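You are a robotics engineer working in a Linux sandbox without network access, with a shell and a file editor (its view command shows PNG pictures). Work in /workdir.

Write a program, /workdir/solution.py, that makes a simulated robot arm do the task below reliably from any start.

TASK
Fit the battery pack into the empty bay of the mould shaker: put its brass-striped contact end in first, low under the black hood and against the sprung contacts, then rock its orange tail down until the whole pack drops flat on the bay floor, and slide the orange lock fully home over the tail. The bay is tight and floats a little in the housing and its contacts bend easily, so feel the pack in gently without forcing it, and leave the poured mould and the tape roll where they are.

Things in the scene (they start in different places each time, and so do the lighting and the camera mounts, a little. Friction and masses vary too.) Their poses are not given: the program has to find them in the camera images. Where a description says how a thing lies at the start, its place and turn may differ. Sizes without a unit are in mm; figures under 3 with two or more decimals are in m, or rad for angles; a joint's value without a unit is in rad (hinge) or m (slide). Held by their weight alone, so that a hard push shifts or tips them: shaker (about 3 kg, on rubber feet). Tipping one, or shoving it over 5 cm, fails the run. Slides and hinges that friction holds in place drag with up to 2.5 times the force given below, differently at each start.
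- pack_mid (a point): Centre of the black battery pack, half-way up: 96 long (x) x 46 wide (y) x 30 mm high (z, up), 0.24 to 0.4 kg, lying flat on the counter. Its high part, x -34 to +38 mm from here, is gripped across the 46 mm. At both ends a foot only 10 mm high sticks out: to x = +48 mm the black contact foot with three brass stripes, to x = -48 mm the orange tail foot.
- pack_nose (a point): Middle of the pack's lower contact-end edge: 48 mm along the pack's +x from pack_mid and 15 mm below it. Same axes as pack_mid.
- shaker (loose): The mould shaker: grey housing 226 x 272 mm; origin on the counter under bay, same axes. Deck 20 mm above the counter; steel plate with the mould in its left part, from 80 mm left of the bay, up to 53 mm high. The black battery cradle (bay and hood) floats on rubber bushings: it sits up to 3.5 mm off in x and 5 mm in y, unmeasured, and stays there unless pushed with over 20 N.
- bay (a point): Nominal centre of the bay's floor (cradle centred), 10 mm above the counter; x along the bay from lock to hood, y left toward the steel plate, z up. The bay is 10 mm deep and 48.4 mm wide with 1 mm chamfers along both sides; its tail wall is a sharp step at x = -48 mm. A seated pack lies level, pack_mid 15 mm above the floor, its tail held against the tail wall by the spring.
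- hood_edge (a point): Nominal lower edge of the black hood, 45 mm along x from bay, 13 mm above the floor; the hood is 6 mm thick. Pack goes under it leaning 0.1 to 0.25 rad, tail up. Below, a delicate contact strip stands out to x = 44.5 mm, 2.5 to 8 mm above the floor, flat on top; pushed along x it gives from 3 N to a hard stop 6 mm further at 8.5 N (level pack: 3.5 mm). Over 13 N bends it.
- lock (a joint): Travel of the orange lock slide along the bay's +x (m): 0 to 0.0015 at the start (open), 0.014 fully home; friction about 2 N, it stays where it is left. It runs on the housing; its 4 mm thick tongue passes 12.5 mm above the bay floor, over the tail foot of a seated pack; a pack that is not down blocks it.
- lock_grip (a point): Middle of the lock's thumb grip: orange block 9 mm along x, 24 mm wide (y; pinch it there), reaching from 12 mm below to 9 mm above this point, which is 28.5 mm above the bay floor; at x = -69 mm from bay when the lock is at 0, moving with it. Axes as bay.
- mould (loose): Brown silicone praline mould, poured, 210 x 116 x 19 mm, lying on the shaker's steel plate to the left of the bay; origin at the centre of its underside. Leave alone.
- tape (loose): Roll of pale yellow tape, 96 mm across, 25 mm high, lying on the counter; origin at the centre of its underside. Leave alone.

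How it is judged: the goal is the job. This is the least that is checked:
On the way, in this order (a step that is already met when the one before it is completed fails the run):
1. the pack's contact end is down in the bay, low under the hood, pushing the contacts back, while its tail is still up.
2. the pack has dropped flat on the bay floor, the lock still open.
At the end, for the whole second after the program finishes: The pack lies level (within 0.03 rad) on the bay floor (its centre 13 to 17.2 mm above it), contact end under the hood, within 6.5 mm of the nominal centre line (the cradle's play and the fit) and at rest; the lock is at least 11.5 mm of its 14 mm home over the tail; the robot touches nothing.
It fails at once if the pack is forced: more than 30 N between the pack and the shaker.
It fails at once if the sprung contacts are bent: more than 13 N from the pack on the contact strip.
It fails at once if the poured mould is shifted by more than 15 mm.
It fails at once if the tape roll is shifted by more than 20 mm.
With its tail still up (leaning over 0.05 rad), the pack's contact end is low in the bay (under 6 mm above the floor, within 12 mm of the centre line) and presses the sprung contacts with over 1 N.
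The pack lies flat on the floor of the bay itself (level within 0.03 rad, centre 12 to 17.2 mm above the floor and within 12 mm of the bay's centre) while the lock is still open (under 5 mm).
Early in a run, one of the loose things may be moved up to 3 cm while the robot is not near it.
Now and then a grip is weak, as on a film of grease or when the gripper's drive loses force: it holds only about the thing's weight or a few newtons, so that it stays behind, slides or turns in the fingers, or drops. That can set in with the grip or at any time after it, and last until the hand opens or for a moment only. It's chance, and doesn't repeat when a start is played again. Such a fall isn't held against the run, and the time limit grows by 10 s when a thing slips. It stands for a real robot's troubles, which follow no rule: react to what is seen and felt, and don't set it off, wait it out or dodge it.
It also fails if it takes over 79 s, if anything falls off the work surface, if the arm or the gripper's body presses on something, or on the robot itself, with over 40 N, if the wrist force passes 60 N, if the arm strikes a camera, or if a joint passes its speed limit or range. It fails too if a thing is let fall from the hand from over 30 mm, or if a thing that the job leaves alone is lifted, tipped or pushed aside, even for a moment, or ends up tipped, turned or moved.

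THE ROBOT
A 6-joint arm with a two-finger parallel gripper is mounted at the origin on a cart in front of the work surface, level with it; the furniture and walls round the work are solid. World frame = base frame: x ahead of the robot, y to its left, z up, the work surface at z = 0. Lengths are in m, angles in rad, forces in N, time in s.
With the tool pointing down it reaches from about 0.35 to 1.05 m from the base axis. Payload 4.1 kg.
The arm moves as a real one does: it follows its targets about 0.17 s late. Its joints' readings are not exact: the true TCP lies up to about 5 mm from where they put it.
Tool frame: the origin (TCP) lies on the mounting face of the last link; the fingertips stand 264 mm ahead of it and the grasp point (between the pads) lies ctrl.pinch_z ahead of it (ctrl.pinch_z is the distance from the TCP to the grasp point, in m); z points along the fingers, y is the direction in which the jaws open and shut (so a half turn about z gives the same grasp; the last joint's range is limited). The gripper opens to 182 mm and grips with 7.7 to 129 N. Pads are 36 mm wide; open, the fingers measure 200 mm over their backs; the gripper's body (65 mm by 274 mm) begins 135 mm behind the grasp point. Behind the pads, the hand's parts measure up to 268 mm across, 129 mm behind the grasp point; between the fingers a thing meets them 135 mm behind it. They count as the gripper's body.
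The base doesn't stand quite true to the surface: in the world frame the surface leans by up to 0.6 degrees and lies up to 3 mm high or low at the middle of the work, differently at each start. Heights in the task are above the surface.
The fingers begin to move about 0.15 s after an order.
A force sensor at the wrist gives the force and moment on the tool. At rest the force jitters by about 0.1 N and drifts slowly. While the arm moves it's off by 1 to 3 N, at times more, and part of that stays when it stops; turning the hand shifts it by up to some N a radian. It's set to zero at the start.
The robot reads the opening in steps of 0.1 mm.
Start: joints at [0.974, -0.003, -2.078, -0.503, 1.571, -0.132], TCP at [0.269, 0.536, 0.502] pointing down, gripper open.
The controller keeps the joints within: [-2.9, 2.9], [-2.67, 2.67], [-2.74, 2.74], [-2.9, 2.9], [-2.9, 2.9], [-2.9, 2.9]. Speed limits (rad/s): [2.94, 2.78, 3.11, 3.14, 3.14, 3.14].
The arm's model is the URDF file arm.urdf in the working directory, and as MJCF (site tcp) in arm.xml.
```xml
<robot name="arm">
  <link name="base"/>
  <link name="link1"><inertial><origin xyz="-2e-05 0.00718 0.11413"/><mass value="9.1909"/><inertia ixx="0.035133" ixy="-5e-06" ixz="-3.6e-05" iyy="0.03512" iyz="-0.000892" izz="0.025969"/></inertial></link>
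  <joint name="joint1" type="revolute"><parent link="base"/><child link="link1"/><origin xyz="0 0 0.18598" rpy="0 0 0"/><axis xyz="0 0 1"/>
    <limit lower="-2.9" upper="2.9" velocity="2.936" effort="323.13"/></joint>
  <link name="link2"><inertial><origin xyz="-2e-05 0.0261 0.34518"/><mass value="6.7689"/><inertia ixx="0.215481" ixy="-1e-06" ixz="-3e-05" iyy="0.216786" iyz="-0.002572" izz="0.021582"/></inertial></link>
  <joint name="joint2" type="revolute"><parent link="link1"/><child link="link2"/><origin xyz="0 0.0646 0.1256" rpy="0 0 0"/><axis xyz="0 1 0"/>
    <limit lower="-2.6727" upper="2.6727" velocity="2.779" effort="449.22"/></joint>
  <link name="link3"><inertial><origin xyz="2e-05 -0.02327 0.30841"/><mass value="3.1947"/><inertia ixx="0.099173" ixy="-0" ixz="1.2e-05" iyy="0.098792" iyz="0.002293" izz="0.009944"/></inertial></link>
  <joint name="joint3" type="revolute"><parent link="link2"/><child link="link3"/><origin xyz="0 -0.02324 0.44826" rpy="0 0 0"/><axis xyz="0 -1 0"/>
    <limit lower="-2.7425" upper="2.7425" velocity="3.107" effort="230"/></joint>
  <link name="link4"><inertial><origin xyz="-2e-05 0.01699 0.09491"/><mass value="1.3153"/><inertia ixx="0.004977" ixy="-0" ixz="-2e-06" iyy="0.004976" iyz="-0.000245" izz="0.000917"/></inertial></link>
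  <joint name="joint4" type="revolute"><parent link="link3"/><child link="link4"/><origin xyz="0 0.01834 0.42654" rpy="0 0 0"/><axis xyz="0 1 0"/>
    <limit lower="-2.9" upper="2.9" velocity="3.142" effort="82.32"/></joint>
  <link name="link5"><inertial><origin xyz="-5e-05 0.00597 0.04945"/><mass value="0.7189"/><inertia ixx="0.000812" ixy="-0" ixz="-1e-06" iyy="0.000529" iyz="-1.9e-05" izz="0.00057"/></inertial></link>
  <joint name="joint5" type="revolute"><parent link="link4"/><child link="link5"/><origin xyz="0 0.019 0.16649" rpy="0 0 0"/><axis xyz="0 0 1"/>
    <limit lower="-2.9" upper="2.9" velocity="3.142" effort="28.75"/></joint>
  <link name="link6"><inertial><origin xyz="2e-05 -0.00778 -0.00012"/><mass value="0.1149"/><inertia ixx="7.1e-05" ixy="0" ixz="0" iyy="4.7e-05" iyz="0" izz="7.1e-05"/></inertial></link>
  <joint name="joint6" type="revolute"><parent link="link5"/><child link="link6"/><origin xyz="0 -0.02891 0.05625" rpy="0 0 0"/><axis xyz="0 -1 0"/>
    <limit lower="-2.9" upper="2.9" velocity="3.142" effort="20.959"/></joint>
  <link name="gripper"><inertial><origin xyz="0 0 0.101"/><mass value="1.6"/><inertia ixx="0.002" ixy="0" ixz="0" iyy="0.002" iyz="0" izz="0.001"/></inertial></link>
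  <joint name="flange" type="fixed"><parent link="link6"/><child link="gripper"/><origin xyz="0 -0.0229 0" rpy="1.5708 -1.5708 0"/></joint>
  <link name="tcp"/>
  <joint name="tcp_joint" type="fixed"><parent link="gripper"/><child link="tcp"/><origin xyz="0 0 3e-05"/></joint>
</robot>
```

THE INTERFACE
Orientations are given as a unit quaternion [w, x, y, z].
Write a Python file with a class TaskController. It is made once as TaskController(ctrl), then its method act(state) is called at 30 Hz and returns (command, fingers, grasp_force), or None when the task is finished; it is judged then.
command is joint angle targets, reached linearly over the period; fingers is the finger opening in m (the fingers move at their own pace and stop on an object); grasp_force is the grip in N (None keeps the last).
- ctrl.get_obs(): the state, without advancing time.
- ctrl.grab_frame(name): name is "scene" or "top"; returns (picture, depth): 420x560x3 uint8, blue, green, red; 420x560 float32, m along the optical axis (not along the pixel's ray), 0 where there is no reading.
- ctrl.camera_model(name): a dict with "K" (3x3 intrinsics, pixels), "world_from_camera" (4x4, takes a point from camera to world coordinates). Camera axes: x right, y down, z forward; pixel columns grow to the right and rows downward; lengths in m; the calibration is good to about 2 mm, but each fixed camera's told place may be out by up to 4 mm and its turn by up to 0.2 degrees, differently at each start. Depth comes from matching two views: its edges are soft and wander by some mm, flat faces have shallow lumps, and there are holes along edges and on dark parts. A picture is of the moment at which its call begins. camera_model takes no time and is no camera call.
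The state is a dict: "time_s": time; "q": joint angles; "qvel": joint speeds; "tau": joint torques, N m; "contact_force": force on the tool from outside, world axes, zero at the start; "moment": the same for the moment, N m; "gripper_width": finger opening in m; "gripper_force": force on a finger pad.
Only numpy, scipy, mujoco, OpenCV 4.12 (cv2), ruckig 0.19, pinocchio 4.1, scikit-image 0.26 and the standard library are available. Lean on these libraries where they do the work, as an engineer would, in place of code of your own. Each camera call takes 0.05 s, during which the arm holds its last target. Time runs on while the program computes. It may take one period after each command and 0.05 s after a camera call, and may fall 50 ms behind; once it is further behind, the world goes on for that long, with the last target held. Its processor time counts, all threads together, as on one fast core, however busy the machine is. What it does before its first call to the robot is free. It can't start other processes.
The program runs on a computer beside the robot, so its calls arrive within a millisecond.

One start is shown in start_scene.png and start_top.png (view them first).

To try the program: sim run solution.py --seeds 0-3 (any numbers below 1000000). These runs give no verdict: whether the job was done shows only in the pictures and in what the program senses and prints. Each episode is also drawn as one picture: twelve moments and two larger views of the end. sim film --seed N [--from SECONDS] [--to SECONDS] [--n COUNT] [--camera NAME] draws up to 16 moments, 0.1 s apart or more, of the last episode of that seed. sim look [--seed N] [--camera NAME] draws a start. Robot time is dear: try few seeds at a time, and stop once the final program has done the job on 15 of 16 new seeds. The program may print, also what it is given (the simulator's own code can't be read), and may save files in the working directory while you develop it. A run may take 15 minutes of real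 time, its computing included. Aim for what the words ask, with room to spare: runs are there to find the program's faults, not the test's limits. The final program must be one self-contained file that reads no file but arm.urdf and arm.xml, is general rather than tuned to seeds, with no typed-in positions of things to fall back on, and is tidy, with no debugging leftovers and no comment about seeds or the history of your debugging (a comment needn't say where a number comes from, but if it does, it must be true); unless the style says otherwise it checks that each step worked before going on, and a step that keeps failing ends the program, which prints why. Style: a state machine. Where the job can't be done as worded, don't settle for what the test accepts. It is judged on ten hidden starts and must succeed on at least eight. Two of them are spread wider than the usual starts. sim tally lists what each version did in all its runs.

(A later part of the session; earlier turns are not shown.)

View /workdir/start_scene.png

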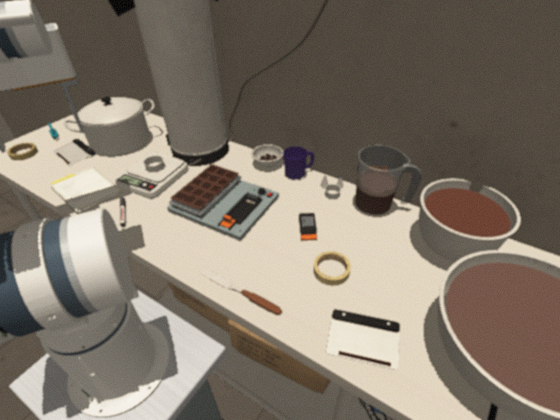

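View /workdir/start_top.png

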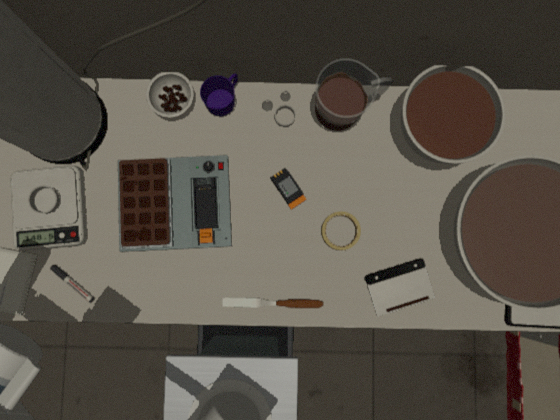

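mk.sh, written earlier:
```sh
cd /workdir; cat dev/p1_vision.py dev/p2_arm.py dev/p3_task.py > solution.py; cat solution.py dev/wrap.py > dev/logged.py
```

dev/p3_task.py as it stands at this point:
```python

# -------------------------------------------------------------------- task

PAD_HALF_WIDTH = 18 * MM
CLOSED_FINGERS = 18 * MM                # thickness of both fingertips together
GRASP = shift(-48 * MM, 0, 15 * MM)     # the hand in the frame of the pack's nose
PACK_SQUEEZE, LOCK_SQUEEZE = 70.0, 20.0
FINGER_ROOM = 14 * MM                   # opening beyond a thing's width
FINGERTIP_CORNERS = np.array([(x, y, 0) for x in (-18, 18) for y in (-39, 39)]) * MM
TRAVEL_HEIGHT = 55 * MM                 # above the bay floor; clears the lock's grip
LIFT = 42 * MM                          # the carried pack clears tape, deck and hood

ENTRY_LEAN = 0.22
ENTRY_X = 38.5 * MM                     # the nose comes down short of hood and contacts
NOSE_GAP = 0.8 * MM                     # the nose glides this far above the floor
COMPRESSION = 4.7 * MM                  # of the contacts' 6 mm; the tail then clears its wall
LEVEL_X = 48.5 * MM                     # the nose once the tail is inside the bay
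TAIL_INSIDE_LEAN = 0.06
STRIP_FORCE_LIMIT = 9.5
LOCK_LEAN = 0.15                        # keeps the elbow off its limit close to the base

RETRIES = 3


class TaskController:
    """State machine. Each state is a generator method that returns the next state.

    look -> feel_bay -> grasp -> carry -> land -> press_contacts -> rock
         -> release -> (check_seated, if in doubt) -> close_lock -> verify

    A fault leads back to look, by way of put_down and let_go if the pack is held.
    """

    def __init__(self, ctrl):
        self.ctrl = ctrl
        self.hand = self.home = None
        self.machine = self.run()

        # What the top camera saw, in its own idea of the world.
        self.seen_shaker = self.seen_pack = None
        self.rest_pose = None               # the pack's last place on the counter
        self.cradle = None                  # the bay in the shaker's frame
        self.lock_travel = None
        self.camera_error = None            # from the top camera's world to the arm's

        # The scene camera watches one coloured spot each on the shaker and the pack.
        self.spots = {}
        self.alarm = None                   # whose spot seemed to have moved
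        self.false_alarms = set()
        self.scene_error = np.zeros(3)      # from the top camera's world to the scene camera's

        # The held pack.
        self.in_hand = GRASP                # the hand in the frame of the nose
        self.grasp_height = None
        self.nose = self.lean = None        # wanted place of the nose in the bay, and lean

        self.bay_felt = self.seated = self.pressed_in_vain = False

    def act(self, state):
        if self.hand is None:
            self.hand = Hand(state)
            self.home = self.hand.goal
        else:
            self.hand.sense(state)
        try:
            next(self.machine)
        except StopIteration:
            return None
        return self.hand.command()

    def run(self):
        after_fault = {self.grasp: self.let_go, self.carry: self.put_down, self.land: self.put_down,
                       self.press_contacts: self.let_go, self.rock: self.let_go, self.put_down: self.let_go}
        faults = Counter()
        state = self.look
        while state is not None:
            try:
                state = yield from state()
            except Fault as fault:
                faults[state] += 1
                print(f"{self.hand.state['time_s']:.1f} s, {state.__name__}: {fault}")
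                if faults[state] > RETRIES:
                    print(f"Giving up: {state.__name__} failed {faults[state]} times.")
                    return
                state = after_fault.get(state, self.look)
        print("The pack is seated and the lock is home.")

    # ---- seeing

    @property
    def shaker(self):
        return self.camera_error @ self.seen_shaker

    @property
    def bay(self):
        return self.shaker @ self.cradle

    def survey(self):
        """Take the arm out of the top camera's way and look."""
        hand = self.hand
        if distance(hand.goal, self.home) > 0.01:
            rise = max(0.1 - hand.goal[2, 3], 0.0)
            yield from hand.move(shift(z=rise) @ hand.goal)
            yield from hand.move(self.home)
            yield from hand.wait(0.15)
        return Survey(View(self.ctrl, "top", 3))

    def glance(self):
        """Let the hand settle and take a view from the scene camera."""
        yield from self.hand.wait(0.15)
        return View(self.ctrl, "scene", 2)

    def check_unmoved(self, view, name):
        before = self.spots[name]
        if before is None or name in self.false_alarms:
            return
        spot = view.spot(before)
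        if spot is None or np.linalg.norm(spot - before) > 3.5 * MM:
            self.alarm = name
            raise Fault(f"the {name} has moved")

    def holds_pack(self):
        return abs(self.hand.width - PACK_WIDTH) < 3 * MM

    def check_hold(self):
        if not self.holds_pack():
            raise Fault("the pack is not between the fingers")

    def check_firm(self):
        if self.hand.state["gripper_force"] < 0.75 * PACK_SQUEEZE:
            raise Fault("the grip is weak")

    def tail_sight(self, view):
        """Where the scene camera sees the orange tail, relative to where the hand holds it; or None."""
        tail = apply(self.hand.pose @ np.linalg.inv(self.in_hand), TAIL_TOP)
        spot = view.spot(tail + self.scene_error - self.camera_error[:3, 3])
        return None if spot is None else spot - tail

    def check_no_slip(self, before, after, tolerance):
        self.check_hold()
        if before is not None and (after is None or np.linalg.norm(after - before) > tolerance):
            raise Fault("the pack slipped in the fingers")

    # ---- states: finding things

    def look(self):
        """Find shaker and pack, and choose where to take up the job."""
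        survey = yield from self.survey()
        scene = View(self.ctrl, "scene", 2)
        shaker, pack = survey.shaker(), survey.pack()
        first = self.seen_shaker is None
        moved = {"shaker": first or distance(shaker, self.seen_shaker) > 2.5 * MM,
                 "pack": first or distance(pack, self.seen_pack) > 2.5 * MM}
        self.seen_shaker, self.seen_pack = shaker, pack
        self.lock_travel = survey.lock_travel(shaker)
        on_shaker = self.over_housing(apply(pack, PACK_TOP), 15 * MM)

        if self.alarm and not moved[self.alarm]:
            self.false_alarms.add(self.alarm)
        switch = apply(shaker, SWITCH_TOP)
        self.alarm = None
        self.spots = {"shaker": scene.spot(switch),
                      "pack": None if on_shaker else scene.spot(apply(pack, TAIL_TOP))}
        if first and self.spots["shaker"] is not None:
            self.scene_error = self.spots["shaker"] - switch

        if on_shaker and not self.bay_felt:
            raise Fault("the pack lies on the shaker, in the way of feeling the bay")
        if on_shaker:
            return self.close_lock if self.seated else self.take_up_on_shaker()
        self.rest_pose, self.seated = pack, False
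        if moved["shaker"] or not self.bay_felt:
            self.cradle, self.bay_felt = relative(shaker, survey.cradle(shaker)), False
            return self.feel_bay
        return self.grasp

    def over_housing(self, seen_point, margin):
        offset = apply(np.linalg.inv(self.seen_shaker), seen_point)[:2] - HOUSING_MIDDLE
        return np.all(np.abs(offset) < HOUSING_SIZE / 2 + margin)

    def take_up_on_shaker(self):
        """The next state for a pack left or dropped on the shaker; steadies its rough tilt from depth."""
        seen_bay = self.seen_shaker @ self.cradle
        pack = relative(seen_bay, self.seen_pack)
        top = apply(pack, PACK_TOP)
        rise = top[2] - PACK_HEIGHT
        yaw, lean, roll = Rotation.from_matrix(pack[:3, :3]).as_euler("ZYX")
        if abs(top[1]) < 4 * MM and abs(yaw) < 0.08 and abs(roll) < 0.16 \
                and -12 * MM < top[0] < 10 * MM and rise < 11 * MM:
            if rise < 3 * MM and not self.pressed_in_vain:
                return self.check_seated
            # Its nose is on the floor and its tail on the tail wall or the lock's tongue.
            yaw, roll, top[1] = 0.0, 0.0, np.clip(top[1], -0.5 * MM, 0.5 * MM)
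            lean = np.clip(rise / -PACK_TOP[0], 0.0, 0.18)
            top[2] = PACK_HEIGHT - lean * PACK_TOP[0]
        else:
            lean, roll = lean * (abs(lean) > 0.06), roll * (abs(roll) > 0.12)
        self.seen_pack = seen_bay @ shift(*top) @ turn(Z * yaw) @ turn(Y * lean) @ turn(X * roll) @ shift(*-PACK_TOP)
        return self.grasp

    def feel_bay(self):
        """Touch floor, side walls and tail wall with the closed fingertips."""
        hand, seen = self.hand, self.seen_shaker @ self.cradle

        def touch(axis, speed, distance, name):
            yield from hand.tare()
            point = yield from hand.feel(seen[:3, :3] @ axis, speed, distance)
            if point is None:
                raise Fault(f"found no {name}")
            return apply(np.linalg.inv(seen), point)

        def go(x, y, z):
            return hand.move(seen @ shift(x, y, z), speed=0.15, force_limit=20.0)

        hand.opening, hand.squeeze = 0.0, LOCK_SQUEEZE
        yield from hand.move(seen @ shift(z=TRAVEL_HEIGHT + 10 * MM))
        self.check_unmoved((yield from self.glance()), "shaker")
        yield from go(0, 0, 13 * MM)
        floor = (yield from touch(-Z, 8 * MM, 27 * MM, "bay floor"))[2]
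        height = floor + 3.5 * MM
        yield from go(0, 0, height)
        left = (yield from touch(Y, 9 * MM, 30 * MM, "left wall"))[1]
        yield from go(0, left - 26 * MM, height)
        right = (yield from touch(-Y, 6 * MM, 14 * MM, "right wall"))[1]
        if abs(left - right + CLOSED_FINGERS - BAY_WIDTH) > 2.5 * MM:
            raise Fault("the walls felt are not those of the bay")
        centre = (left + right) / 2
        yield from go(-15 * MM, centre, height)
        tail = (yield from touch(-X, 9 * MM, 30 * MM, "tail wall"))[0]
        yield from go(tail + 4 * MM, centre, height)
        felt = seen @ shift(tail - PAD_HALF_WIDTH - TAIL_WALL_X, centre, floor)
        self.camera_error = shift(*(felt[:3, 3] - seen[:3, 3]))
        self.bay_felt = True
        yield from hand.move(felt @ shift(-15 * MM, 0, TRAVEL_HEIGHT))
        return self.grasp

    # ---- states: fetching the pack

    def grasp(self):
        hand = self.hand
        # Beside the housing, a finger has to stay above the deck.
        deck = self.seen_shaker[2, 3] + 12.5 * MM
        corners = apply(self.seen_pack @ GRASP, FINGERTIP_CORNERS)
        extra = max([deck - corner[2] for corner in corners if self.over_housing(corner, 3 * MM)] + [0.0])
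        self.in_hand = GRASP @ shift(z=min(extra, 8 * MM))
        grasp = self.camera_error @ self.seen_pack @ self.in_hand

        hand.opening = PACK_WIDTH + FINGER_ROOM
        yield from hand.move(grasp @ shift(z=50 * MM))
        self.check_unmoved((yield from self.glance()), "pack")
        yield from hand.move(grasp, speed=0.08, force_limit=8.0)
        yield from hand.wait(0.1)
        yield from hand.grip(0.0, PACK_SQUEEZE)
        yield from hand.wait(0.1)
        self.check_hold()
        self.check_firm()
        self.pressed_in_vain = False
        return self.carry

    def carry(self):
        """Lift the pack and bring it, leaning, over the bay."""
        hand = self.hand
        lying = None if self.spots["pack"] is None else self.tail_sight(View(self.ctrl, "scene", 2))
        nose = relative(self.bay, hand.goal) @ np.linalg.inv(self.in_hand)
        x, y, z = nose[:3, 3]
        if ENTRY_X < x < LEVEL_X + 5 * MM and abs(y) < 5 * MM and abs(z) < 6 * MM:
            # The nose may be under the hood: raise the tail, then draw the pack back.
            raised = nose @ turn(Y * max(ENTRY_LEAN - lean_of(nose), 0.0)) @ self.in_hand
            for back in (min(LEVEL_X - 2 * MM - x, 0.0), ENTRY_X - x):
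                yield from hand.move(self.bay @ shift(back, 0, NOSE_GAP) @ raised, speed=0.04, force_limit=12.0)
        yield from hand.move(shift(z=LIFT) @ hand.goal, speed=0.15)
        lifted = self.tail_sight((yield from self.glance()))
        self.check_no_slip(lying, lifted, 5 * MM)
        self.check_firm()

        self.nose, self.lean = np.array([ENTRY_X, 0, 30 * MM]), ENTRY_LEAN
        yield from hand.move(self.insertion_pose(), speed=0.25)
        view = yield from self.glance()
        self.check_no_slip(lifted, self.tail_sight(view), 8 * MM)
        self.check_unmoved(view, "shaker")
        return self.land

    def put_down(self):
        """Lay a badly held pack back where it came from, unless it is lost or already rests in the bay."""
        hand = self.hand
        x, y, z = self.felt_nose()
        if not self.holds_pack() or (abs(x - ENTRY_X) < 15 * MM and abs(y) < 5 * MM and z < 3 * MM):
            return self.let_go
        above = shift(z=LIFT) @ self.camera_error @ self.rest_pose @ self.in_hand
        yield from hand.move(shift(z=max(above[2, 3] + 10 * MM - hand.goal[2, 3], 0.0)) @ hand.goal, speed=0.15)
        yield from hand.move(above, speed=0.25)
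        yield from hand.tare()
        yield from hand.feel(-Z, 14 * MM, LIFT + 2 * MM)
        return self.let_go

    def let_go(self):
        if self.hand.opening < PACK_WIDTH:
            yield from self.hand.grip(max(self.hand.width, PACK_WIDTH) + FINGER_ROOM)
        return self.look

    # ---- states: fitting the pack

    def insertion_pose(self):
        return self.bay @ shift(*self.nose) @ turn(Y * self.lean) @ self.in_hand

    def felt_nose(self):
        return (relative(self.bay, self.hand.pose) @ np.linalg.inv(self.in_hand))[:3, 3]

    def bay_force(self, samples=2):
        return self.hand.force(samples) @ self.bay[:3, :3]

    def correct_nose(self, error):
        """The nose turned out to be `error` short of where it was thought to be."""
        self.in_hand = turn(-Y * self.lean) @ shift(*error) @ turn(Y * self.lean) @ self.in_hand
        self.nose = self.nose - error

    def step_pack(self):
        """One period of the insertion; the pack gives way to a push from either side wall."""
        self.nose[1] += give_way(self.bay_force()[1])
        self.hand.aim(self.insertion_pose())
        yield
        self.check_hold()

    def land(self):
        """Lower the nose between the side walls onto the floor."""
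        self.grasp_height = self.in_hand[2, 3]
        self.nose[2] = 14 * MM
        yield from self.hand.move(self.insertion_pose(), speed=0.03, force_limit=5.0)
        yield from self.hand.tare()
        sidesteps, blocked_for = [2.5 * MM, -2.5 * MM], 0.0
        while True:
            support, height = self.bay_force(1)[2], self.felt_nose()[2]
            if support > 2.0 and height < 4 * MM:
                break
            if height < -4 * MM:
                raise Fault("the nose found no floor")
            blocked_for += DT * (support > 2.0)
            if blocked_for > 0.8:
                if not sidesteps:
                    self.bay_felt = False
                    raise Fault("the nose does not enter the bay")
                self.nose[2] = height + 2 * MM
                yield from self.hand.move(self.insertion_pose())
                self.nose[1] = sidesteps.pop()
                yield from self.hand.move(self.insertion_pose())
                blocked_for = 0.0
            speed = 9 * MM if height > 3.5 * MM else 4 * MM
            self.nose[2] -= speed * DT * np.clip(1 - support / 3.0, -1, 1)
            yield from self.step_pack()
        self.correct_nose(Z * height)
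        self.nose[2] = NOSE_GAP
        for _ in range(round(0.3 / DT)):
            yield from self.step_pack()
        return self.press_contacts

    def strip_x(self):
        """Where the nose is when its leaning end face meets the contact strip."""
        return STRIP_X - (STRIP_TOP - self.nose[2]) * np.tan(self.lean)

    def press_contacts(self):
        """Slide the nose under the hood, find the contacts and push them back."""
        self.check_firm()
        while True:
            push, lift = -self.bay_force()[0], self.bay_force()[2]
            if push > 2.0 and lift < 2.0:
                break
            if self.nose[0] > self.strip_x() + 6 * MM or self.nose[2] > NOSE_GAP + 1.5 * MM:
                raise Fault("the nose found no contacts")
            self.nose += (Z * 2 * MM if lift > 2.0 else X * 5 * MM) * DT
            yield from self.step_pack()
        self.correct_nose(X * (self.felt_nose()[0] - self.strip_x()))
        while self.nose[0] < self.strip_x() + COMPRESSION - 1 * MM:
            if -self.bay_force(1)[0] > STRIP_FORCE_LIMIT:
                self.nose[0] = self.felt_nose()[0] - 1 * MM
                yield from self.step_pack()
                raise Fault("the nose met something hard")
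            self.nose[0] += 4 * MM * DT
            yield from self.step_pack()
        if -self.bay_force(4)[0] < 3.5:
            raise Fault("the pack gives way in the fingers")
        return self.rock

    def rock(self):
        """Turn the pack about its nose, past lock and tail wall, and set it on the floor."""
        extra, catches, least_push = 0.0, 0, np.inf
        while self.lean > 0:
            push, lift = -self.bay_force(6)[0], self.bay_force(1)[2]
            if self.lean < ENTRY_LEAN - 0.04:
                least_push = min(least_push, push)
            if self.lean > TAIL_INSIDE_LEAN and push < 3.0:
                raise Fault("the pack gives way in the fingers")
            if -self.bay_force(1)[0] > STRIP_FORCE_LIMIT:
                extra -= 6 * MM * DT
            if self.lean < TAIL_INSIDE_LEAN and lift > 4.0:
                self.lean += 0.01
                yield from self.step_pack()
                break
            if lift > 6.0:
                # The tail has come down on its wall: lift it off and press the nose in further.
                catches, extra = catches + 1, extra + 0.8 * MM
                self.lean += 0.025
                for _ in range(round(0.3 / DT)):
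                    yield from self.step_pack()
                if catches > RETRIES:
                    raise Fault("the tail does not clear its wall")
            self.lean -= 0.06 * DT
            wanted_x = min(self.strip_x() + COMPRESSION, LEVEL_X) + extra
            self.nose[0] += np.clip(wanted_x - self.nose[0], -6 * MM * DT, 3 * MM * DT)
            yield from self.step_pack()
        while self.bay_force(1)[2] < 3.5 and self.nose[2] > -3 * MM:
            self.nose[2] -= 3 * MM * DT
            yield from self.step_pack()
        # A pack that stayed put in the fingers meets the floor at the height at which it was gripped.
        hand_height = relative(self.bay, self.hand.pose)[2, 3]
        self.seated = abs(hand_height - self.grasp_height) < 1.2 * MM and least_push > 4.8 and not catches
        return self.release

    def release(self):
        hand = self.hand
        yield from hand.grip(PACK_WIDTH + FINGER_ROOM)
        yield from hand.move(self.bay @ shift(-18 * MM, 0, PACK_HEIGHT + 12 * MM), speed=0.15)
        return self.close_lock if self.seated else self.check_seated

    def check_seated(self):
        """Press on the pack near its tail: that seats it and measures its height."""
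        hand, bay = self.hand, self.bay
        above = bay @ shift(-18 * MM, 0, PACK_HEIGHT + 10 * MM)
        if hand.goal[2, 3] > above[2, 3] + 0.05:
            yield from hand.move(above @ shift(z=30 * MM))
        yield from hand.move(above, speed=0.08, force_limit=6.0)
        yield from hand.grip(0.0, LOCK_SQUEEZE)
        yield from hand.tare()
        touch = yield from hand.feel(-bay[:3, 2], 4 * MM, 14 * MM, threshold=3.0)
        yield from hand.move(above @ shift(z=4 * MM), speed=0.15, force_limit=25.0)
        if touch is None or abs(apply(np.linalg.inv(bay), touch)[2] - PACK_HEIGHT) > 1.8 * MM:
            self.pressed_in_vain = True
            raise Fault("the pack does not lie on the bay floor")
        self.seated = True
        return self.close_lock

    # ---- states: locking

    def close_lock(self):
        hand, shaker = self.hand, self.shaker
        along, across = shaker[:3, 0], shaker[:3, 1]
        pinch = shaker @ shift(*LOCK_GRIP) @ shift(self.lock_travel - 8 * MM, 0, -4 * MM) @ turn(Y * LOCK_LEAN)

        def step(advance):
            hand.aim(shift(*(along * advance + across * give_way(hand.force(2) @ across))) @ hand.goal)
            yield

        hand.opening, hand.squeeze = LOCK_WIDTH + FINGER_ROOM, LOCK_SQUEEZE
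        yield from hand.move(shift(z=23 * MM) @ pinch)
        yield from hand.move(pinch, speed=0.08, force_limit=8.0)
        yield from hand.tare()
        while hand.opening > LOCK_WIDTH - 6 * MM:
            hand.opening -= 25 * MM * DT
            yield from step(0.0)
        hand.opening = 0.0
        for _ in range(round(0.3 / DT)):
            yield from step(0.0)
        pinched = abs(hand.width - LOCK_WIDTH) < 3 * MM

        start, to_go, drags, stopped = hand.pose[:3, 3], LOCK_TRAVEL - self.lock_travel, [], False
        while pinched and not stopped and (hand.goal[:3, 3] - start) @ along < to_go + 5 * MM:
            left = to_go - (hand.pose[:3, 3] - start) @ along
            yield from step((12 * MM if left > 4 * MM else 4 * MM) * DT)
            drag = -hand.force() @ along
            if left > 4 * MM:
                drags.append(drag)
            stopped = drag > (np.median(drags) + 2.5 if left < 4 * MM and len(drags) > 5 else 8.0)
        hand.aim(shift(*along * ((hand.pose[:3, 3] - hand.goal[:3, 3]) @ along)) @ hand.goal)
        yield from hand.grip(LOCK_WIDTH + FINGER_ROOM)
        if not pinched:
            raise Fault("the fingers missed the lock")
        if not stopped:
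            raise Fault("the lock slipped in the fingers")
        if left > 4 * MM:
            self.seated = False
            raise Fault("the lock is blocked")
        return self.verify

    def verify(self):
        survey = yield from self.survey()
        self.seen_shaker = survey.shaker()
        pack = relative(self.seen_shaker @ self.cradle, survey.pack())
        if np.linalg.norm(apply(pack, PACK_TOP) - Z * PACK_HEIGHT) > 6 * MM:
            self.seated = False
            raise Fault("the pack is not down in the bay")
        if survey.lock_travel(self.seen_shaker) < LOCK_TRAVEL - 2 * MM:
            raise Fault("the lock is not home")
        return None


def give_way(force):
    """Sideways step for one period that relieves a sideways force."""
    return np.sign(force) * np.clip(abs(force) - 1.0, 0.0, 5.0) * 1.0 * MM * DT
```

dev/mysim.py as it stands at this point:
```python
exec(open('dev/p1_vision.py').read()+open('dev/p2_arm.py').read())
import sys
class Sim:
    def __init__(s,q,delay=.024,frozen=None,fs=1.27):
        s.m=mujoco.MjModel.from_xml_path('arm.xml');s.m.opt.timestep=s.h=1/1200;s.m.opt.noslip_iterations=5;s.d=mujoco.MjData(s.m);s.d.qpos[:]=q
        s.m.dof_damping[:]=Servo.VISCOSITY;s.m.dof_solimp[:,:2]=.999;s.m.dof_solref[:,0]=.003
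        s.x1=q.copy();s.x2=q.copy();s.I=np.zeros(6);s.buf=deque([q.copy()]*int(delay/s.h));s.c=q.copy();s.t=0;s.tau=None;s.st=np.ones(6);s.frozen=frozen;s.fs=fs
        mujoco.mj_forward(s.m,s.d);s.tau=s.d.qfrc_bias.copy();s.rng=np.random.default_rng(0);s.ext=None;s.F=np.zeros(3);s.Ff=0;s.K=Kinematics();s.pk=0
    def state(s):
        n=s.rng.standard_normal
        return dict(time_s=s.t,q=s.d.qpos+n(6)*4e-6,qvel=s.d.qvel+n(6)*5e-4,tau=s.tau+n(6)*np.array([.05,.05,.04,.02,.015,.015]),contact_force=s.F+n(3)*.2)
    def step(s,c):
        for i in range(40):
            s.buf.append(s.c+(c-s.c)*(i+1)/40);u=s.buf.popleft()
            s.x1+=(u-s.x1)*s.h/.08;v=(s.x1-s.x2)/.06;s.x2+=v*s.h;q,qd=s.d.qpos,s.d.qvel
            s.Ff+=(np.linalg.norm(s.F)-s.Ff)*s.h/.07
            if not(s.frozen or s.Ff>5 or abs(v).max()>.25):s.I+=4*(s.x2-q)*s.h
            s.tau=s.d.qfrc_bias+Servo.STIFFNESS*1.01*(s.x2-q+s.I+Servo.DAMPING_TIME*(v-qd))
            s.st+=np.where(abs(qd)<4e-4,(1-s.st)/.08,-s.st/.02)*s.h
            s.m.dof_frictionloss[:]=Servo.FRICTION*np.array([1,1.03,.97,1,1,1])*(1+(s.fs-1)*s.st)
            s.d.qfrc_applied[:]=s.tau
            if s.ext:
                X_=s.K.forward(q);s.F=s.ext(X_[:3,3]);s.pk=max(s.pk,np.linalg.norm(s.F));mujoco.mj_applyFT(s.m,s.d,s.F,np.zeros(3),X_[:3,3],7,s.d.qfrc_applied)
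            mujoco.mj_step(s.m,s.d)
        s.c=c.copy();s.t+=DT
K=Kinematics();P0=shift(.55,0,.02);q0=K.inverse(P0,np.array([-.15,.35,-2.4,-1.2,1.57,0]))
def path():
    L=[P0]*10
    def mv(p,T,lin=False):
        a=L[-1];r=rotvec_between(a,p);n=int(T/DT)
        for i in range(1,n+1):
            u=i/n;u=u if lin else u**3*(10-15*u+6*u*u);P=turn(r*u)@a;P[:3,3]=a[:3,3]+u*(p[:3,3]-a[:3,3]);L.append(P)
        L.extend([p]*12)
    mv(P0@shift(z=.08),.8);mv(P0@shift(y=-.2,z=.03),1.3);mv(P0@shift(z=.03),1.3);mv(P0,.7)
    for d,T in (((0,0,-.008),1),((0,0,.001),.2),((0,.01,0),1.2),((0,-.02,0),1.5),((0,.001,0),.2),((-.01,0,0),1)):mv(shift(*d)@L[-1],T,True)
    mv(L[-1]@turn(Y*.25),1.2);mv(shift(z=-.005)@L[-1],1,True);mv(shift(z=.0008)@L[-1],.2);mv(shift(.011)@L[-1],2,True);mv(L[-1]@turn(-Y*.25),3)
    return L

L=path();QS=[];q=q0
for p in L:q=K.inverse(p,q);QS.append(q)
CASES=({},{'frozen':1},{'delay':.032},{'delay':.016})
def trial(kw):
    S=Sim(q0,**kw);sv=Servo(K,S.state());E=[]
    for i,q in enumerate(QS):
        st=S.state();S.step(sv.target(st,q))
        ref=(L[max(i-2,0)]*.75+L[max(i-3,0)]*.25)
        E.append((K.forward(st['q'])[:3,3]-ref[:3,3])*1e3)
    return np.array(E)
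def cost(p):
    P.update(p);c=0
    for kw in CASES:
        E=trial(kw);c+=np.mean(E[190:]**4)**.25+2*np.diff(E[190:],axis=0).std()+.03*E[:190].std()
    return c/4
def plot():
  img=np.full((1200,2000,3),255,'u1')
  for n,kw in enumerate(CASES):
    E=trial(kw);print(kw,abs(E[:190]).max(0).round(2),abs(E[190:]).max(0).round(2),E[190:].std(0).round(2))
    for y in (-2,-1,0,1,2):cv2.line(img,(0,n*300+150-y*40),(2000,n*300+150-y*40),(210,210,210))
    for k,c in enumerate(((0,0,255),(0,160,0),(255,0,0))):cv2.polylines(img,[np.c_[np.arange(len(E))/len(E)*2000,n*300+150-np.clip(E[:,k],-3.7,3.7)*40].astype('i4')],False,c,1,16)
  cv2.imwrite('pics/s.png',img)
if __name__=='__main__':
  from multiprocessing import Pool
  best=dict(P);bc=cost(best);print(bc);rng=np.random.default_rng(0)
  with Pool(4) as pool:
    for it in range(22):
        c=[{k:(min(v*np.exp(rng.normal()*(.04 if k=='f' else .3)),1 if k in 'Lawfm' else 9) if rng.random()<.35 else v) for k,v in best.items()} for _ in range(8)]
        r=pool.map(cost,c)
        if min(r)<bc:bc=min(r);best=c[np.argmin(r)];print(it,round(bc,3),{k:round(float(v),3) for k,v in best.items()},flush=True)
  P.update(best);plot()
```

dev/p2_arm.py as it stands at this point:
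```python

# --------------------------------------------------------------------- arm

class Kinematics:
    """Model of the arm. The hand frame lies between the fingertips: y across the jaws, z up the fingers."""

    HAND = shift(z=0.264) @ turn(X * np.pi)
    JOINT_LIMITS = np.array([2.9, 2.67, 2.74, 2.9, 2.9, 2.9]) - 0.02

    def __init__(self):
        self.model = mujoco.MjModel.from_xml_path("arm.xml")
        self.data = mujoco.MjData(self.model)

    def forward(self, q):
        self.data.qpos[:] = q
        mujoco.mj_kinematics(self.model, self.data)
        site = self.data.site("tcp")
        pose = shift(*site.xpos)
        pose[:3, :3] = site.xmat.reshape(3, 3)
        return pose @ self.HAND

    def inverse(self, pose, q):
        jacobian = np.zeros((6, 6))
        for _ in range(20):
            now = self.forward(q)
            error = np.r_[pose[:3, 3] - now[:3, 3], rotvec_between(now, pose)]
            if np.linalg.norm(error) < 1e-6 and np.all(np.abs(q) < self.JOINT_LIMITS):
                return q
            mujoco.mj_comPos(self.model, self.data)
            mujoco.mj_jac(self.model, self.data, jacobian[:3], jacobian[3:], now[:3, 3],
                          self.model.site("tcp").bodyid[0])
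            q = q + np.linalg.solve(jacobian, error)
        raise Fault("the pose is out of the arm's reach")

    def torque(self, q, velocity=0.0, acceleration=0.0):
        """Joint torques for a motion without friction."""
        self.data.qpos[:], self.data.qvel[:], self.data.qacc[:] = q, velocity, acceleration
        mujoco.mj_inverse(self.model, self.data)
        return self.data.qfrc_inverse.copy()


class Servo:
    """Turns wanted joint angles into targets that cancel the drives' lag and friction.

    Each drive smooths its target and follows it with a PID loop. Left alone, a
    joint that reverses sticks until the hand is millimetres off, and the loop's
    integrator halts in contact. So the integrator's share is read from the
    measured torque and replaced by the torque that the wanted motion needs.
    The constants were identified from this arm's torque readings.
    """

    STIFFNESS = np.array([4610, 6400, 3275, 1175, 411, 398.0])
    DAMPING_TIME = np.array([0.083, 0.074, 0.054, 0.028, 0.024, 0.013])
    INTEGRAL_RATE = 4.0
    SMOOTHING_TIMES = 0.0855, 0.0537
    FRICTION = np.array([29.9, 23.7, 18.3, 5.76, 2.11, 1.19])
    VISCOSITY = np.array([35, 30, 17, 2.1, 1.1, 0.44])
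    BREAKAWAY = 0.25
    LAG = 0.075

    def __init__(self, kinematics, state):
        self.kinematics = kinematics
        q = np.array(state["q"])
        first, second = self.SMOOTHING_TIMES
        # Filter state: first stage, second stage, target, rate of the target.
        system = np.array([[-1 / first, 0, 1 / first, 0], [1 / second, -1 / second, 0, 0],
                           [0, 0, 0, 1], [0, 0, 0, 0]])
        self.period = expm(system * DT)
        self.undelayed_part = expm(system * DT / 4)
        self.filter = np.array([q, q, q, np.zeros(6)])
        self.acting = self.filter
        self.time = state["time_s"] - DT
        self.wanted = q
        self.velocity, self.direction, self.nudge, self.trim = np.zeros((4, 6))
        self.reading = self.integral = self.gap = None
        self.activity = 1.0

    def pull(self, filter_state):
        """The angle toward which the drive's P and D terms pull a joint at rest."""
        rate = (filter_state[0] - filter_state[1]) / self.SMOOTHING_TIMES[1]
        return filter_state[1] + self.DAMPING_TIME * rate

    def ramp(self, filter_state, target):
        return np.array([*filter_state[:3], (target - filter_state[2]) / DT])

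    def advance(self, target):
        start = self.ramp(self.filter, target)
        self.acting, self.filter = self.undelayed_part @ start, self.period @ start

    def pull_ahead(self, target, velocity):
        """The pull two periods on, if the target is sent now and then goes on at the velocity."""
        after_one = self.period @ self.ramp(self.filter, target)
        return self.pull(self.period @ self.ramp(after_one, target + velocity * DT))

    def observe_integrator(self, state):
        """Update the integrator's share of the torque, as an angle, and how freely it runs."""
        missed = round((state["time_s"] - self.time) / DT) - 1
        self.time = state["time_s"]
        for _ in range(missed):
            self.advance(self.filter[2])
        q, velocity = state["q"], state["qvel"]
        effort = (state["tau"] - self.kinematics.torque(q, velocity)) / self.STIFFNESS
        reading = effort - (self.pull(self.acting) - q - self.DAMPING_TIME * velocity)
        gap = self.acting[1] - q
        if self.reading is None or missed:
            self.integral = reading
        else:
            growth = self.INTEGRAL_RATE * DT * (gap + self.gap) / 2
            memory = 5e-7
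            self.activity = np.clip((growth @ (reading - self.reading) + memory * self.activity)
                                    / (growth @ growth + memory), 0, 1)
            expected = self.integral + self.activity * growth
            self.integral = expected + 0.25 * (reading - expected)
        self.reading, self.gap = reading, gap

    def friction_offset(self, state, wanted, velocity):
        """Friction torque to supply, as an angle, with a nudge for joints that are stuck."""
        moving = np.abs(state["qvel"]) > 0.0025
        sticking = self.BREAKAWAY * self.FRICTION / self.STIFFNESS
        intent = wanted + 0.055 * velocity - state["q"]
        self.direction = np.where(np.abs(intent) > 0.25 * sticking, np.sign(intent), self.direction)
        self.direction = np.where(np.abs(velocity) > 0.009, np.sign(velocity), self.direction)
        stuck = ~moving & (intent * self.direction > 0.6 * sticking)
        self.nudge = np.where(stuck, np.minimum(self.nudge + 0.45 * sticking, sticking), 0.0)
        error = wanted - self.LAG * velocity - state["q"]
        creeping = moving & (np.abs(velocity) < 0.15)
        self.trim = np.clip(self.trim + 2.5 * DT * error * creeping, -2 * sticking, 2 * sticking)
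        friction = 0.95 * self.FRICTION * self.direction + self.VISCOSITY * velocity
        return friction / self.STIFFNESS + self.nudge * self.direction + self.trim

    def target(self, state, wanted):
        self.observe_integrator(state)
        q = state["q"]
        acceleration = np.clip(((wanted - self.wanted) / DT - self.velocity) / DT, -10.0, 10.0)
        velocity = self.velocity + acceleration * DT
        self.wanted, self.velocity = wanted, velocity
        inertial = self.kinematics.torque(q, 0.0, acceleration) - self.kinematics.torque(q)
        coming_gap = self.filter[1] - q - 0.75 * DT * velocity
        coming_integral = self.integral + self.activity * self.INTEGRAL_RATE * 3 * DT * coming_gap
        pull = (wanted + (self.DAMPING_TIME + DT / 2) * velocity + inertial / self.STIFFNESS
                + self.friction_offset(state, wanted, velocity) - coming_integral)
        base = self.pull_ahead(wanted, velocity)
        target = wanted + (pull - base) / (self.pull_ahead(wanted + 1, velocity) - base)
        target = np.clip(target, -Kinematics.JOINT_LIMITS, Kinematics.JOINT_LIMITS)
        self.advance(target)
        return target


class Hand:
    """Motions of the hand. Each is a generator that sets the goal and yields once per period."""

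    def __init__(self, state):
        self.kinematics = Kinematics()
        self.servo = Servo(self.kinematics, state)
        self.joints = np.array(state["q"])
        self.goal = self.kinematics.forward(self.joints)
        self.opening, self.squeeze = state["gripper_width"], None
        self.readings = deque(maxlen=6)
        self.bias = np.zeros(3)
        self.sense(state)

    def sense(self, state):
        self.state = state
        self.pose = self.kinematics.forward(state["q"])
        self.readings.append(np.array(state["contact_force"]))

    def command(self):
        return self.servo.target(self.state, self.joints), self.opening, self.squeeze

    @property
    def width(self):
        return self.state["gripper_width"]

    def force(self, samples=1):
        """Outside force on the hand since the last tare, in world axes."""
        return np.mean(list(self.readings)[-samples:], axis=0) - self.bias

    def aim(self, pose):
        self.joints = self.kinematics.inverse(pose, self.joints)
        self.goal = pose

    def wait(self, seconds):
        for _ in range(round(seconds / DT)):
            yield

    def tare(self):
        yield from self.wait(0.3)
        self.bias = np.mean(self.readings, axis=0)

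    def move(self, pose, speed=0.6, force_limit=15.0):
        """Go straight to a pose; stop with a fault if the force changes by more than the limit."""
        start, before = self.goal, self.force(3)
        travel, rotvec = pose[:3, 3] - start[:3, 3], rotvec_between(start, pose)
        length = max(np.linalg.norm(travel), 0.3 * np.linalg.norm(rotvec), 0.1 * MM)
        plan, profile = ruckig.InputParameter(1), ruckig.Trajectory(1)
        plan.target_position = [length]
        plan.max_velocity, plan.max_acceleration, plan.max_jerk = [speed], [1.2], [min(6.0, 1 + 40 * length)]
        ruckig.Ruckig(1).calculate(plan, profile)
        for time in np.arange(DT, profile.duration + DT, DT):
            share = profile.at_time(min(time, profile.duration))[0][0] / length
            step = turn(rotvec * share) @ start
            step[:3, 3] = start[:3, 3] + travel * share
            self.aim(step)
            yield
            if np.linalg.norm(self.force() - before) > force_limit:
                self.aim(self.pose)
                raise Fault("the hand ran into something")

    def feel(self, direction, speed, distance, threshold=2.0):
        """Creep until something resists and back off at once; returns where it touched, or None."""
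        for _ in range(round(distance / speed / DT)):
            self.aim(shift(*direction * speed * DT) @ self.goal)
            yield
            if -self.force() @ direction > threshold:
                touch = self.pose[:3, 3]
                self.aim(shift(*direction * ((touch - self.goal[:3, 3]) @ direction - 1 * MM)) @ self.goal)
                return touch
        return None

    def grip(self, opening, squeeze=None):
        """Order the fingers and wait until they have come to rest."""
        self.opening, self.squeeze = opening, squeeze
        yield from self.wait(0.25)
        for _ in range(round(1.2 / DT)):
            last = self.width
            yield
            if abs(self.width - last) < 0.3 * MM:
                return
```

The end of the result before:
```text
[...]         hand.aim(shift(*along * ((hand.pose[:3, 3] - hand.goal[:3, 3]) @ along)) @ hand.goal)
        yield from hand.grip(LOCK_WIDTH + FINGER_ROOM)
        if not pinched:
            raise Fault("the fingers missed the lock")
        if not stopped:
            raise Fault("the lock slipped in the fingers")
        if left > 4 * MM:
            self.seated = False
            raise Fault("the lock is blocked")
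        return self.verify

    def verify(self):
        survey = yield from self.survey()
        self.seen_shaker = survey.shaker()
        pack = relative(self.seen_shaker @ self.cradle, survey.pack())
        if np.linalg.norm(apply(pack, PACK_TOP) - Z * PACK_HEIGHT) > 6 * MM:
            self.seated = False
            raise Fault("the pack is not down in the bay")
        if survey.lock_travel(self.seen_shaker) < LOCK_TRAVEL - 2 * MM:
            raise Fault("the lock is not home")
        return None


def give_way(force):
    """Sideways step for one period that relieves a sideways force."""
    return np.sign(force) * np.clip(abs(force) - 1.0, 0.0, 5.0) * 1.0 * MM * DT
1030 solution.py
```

```bash
cd /workdir; python - <<'E'
exec(open('dev/ed.py').read())
T='dev/p3_task.py'
sub(T,[('0.75 * PACK_SQUEEZE','0.85 * PACK_SQUEEZE'),
('def touch(axis, speed, distance, name)','def touch(axis, speed, reach, name)'),('@ axis, speed, distance)','@ axis, speed, reach)'),
('self.in_hand = GRASP @ shift(z=min(extra, 8 * MM))\n','self.in_hand = GRASP @ shift(z=min(extra, 8 * MM))\n        self.grasp_height = self.in_hand[2, 3]\n'),
('''onto the floor."""
        self.grasp_height = self.in_hand[2, 3]
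''','''onto the floor."""
'''),
('''    def close_lock(self):
''','''    def close_lock(self):
        """Pinch the thumb grip with the pads' front part and slide it until its stop is felt."""
'''),
('''    def verify(self):
''','''    def verify(self):
        """Withdraw and check pack and lock with the top camera."""
'''),
('''    def grasp(self):
''','''    def grasp(self):
        """Grip the pack across its high part."""
'''),
('''if left < 4 * MM and len(drags) > 5 else 8.0)''','''if left < 2 * MM and len(drags) > 5 else LOCK_FORCE_LIMIT)'''),
('STRIP_FORCE_LIMIT = 9.5\n','STRIP_FORCE_LIMIT = 9.5\nLOCK_FORCE_LIMIT = 8.5\n'),
])
sub('dev/p2_arm.py',[('speed, distance, threshold','speed, reach, threshold'),('round(distance / speed','round(reach / speed')])
E
sh dev/mk.sh; sim run dev/logged.py --seeds 10-13 | grep -v -e 'feel [0-9]' -e drawn
```

```text
seed 10: ran (27.5 s, 0.67 s of it while the program computed)
  peaks (forces smoothed over 0.04 s; joint_speed as a share of its limit): {'wrist_N': 10.76, 'joint_speed': 0.59}
  printed:
       shaker [513.4   9.2   9.3] -0.1206 lock 1.0
       spot [3.1 2.1 4. ]
       spot [ 2.2 -1.1  1.4]
       spot [ 0.  -0.2 -0.1]
       spot [  8.5 -19.   -2.9]
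    14.5 s, grasp: the pack has moved
       pack in bay [ -19.3 -341.2  -10.2] [ 0.     0.    -0.154]
       shaker [513.4   9.2   9.2] -0.1208 lock 0.8
       spot [3.2 1.9 4. ]
       spot [ 2.2 -0.7  1.6]
    19.2 s, grasp: the pose is out of the arm's reach
       pack in bay [ -19.2 -341.1   -9.9] [ 0.    -0.    -0.153]
       shaker [513.3   9.2   9.3] -0.1209 lock 1.0
       spot [3.1 2.  4. ]
       spot [ 2.1 -0.8  1.5]
    22.7 s, grasp: the pose is out of the arm's reach
       pack in bay [ -19.  -341.1  -10. ] [-0.    -0.    -0.154]
       shaker [513.3   9.3   9.3] -0.1208 lock 1.2
       spot [3.1 1.8 3.8]
       spot [ 2.1 -0.9  1.4]
    26.2 s, grasp: the pose is out of the arm's reach
    Giving up: grasp failed 4 times.
       feel_bay 0.0 [ 7  7 12] | grasp 13.1 [2 4 3] | look 14.5 [3 4 4] | grasp 17.7 [3 3 3] | look 19.2 [ 4 10  4] | grasp 21.1 [3 2 3] | look 22.7 [ 7 11  5] | grasp 24.6 [4 3 3] | end 26.2 [2 0 1] id 400190
       camerr [-3.2 -5.7  1.8] cradle [-1.6  5.4]
seed 11: ran (44.54 s, 0.53 s of it while the program computed)
  peaks (forces smoothed over 0.04 s; joint_speed as a share of its limit): {'wrist_N': 16.45, 'joint_speed': 0.52}
  printed:
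       shaker [488.3 -86.2   4.9] -0.1635 lock -0.4
       spot [1.3 0.6 1.5]
       spot [ 0.3 -0.1  0.3]
       spot [0.  0.1 0.1]
       spot [-10.1  21.3   3.2]
    14.4 s, grasp: the pack has moved
       pack in bay [  65.7 -203.4  -10. ] [-0.     0.     0.275]
       shaker [488.3 -86.2   4.9] -0.1624 lock -0.2
       spot [1.4 0.5 1.5]
       spot [ 0.5 -0.8 -0. ]
       spot [-0. -0. -0.]
       spot [-0.3 -1.6 -1.2]
       spot [-0.1 -2.  -1.2]
       spot [-2.1 -3.6 -3.9]
       spot [-0.1  0.1 -0. ]
       correct [-0.  -0.  -0.4] y 0.00
       correct [0.38 0.   0.  ] y 0.00
       pack in bay [46.  -3.7 -1.1] [-0.071  0.058 -0.036]
       shaker [488.3 -86.9   4.9] -0.1592 lock 13.4
    The pack is seated and the lock is home.
       feel_bay 0.0 [ 6  9 13] | grasp 13.2 [2 3 2] | look 14.4 [3 4 2] | grasp 17.7 [4 4 3] | carry 22.0 [2 3 6] | land 24.6 [1 1 4] | press_contacts 28.3 [6 1 2] | rock 30.1 [8 2 3] | release 34.0 [9 1 7] | close_lock 35.2 [10 13 14] | verify 40.1 [3 3 2] | end 42.9 [1 1 0] id 374982
       camerr [ 2.5 -1.6  1.5] cradle [3.6 1.2]
seed 12: ran (27.8 s, 0.67 s of it while the program computed)
  peaks (forces smoothed over 0.04 s; joint_speed as a share of its limit): {'wrist_N': 15.65, 'joint_speed': 0.59}
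  printed:
       shaker [514.  102.7  11.7] -0.1132 lock 1.4
       spot [ 1.  -3.7 -1.2]
       spot [ 1.2 -6.1 -2.4]
       spot [-0.  -0.1 -0.1]
       spot [-10.9  10.2  -3.5]
    14.9 s, grasp: the pack has moved
       pack in bay [ -15.7 -435.9  -10. ] [-0.     0.001 -0.217]
       shaker [513.9 102.6  11.7] -0.113 lock 1.4
       spot [ 1.  -3.6 -1.1]
       spot [ 1.1 -6.4 -2.6]
    19.7 s, grasp: the pose is out of the arm's reach
       pack in bay [ -15.8 -436.   -10. ] [-0.   -0.   -0.22]
       shaker [513.9 102.6  11.6] -0.1133 lock 1.4
       spot [ 1.1 -3.7 -1.1]
       spot [ 1.1 -6.3 -2.5]
    23.1 s, grasp: the pose is out of the arm's reach
       pack in bay [ -15.7 -436.1   -9.9] [-0.    -0.    -0.221]
       shaker [513.9 102.6  11.7] -0.1131 lock 1.4
       spot [ 1.  -3.7 -1.2]
       spot [ 1.1 -6.6 -2.7]
    26.5 s, grasp: the pose is out of the arm's reach
    Giving up: grasp failed 4 times.
       feel_bay 0.0 [ 9  7 17] | grasp 13.4 [4 4 3] | look 14.9 [3 4 2] | grasp 18.2 [3 3 2] | look 19.7 [ 4 13  2] | grasp 21.6 [3 3 3] | look 23.1 [ 4 10  3] | grasp 24.9 [4 3 3] | end 26.5 [2 0 2] id 374756
       camerr [-1.6 -4.5 -2.1] cradle [-1.  -4.2]
seed 13: ran (44.98 s, 0.46 s of it while the program computed)
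  peaks (forces smoothed over 0.04 s; joint_speed as a share of its limit): {'wrist_N': 13.78, 'joint_speed': 0.48}
  printed:
       shaker [562.2  53.6  12.9] -0.0803 lock 0.2
       spot [-2.   1.1 -1.1]
       spot [-2.2 -0.6 -2.2]
       spot [-0.1  0.2 -0. ]
       spot [  1.6 -21.8 -10.5]
    15.2 s, grasp: the pack has moved
       pack in bay [  12.6 -181.1   -9.9] [0.   0.   0.42]
       shaker [561.9  53.6  13. ] -0.0801 lock 0.4
       spot [-2.   1.2 -1. ]
       spot [-2.3 -0.3 -2.1]
       spot [-0.  -0.1 -0.1]
       spot [-0.3 -1.4 -1. ]
       spot [-0.8 -1.6 -1.6]
       spot [-2.3 -4.6 -4.4]
       spot [-0.6  0.2 -0.4]
       correct [-0.   -0.   -0.19] y 0.00
       correct [1.25 0.   0.  ] y 0.00
       pack in bay [48.2  1.5  0.8] [ 0.022 -0.029  0.001]
       shaker [562.1  53.6  12.9] -0.0801 lock 14.2
    The pack is seated and the lock is home.
       feel_bay 0.0 [ 6  6 12] | grasp 14.0 [2 3 1] | look 15.2 [4 3 5] | grasp 18.1 [4 3 5] | carry 22.2 [2 3 5] | land 24.7 [1 1 4] | press_contacts 28.4 [5 1 1] | rock 30.5 [8 2 3] | release 34.3 [7 1 4] | close_lock 35.5 [11  5 10] | verify 40.7 [4 3 4] | end 43.3 [1 2 0] id 409988
       camerr [-3.3 -2.9 -3.3] cradle [ 3.  -0.2]
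4 run
```

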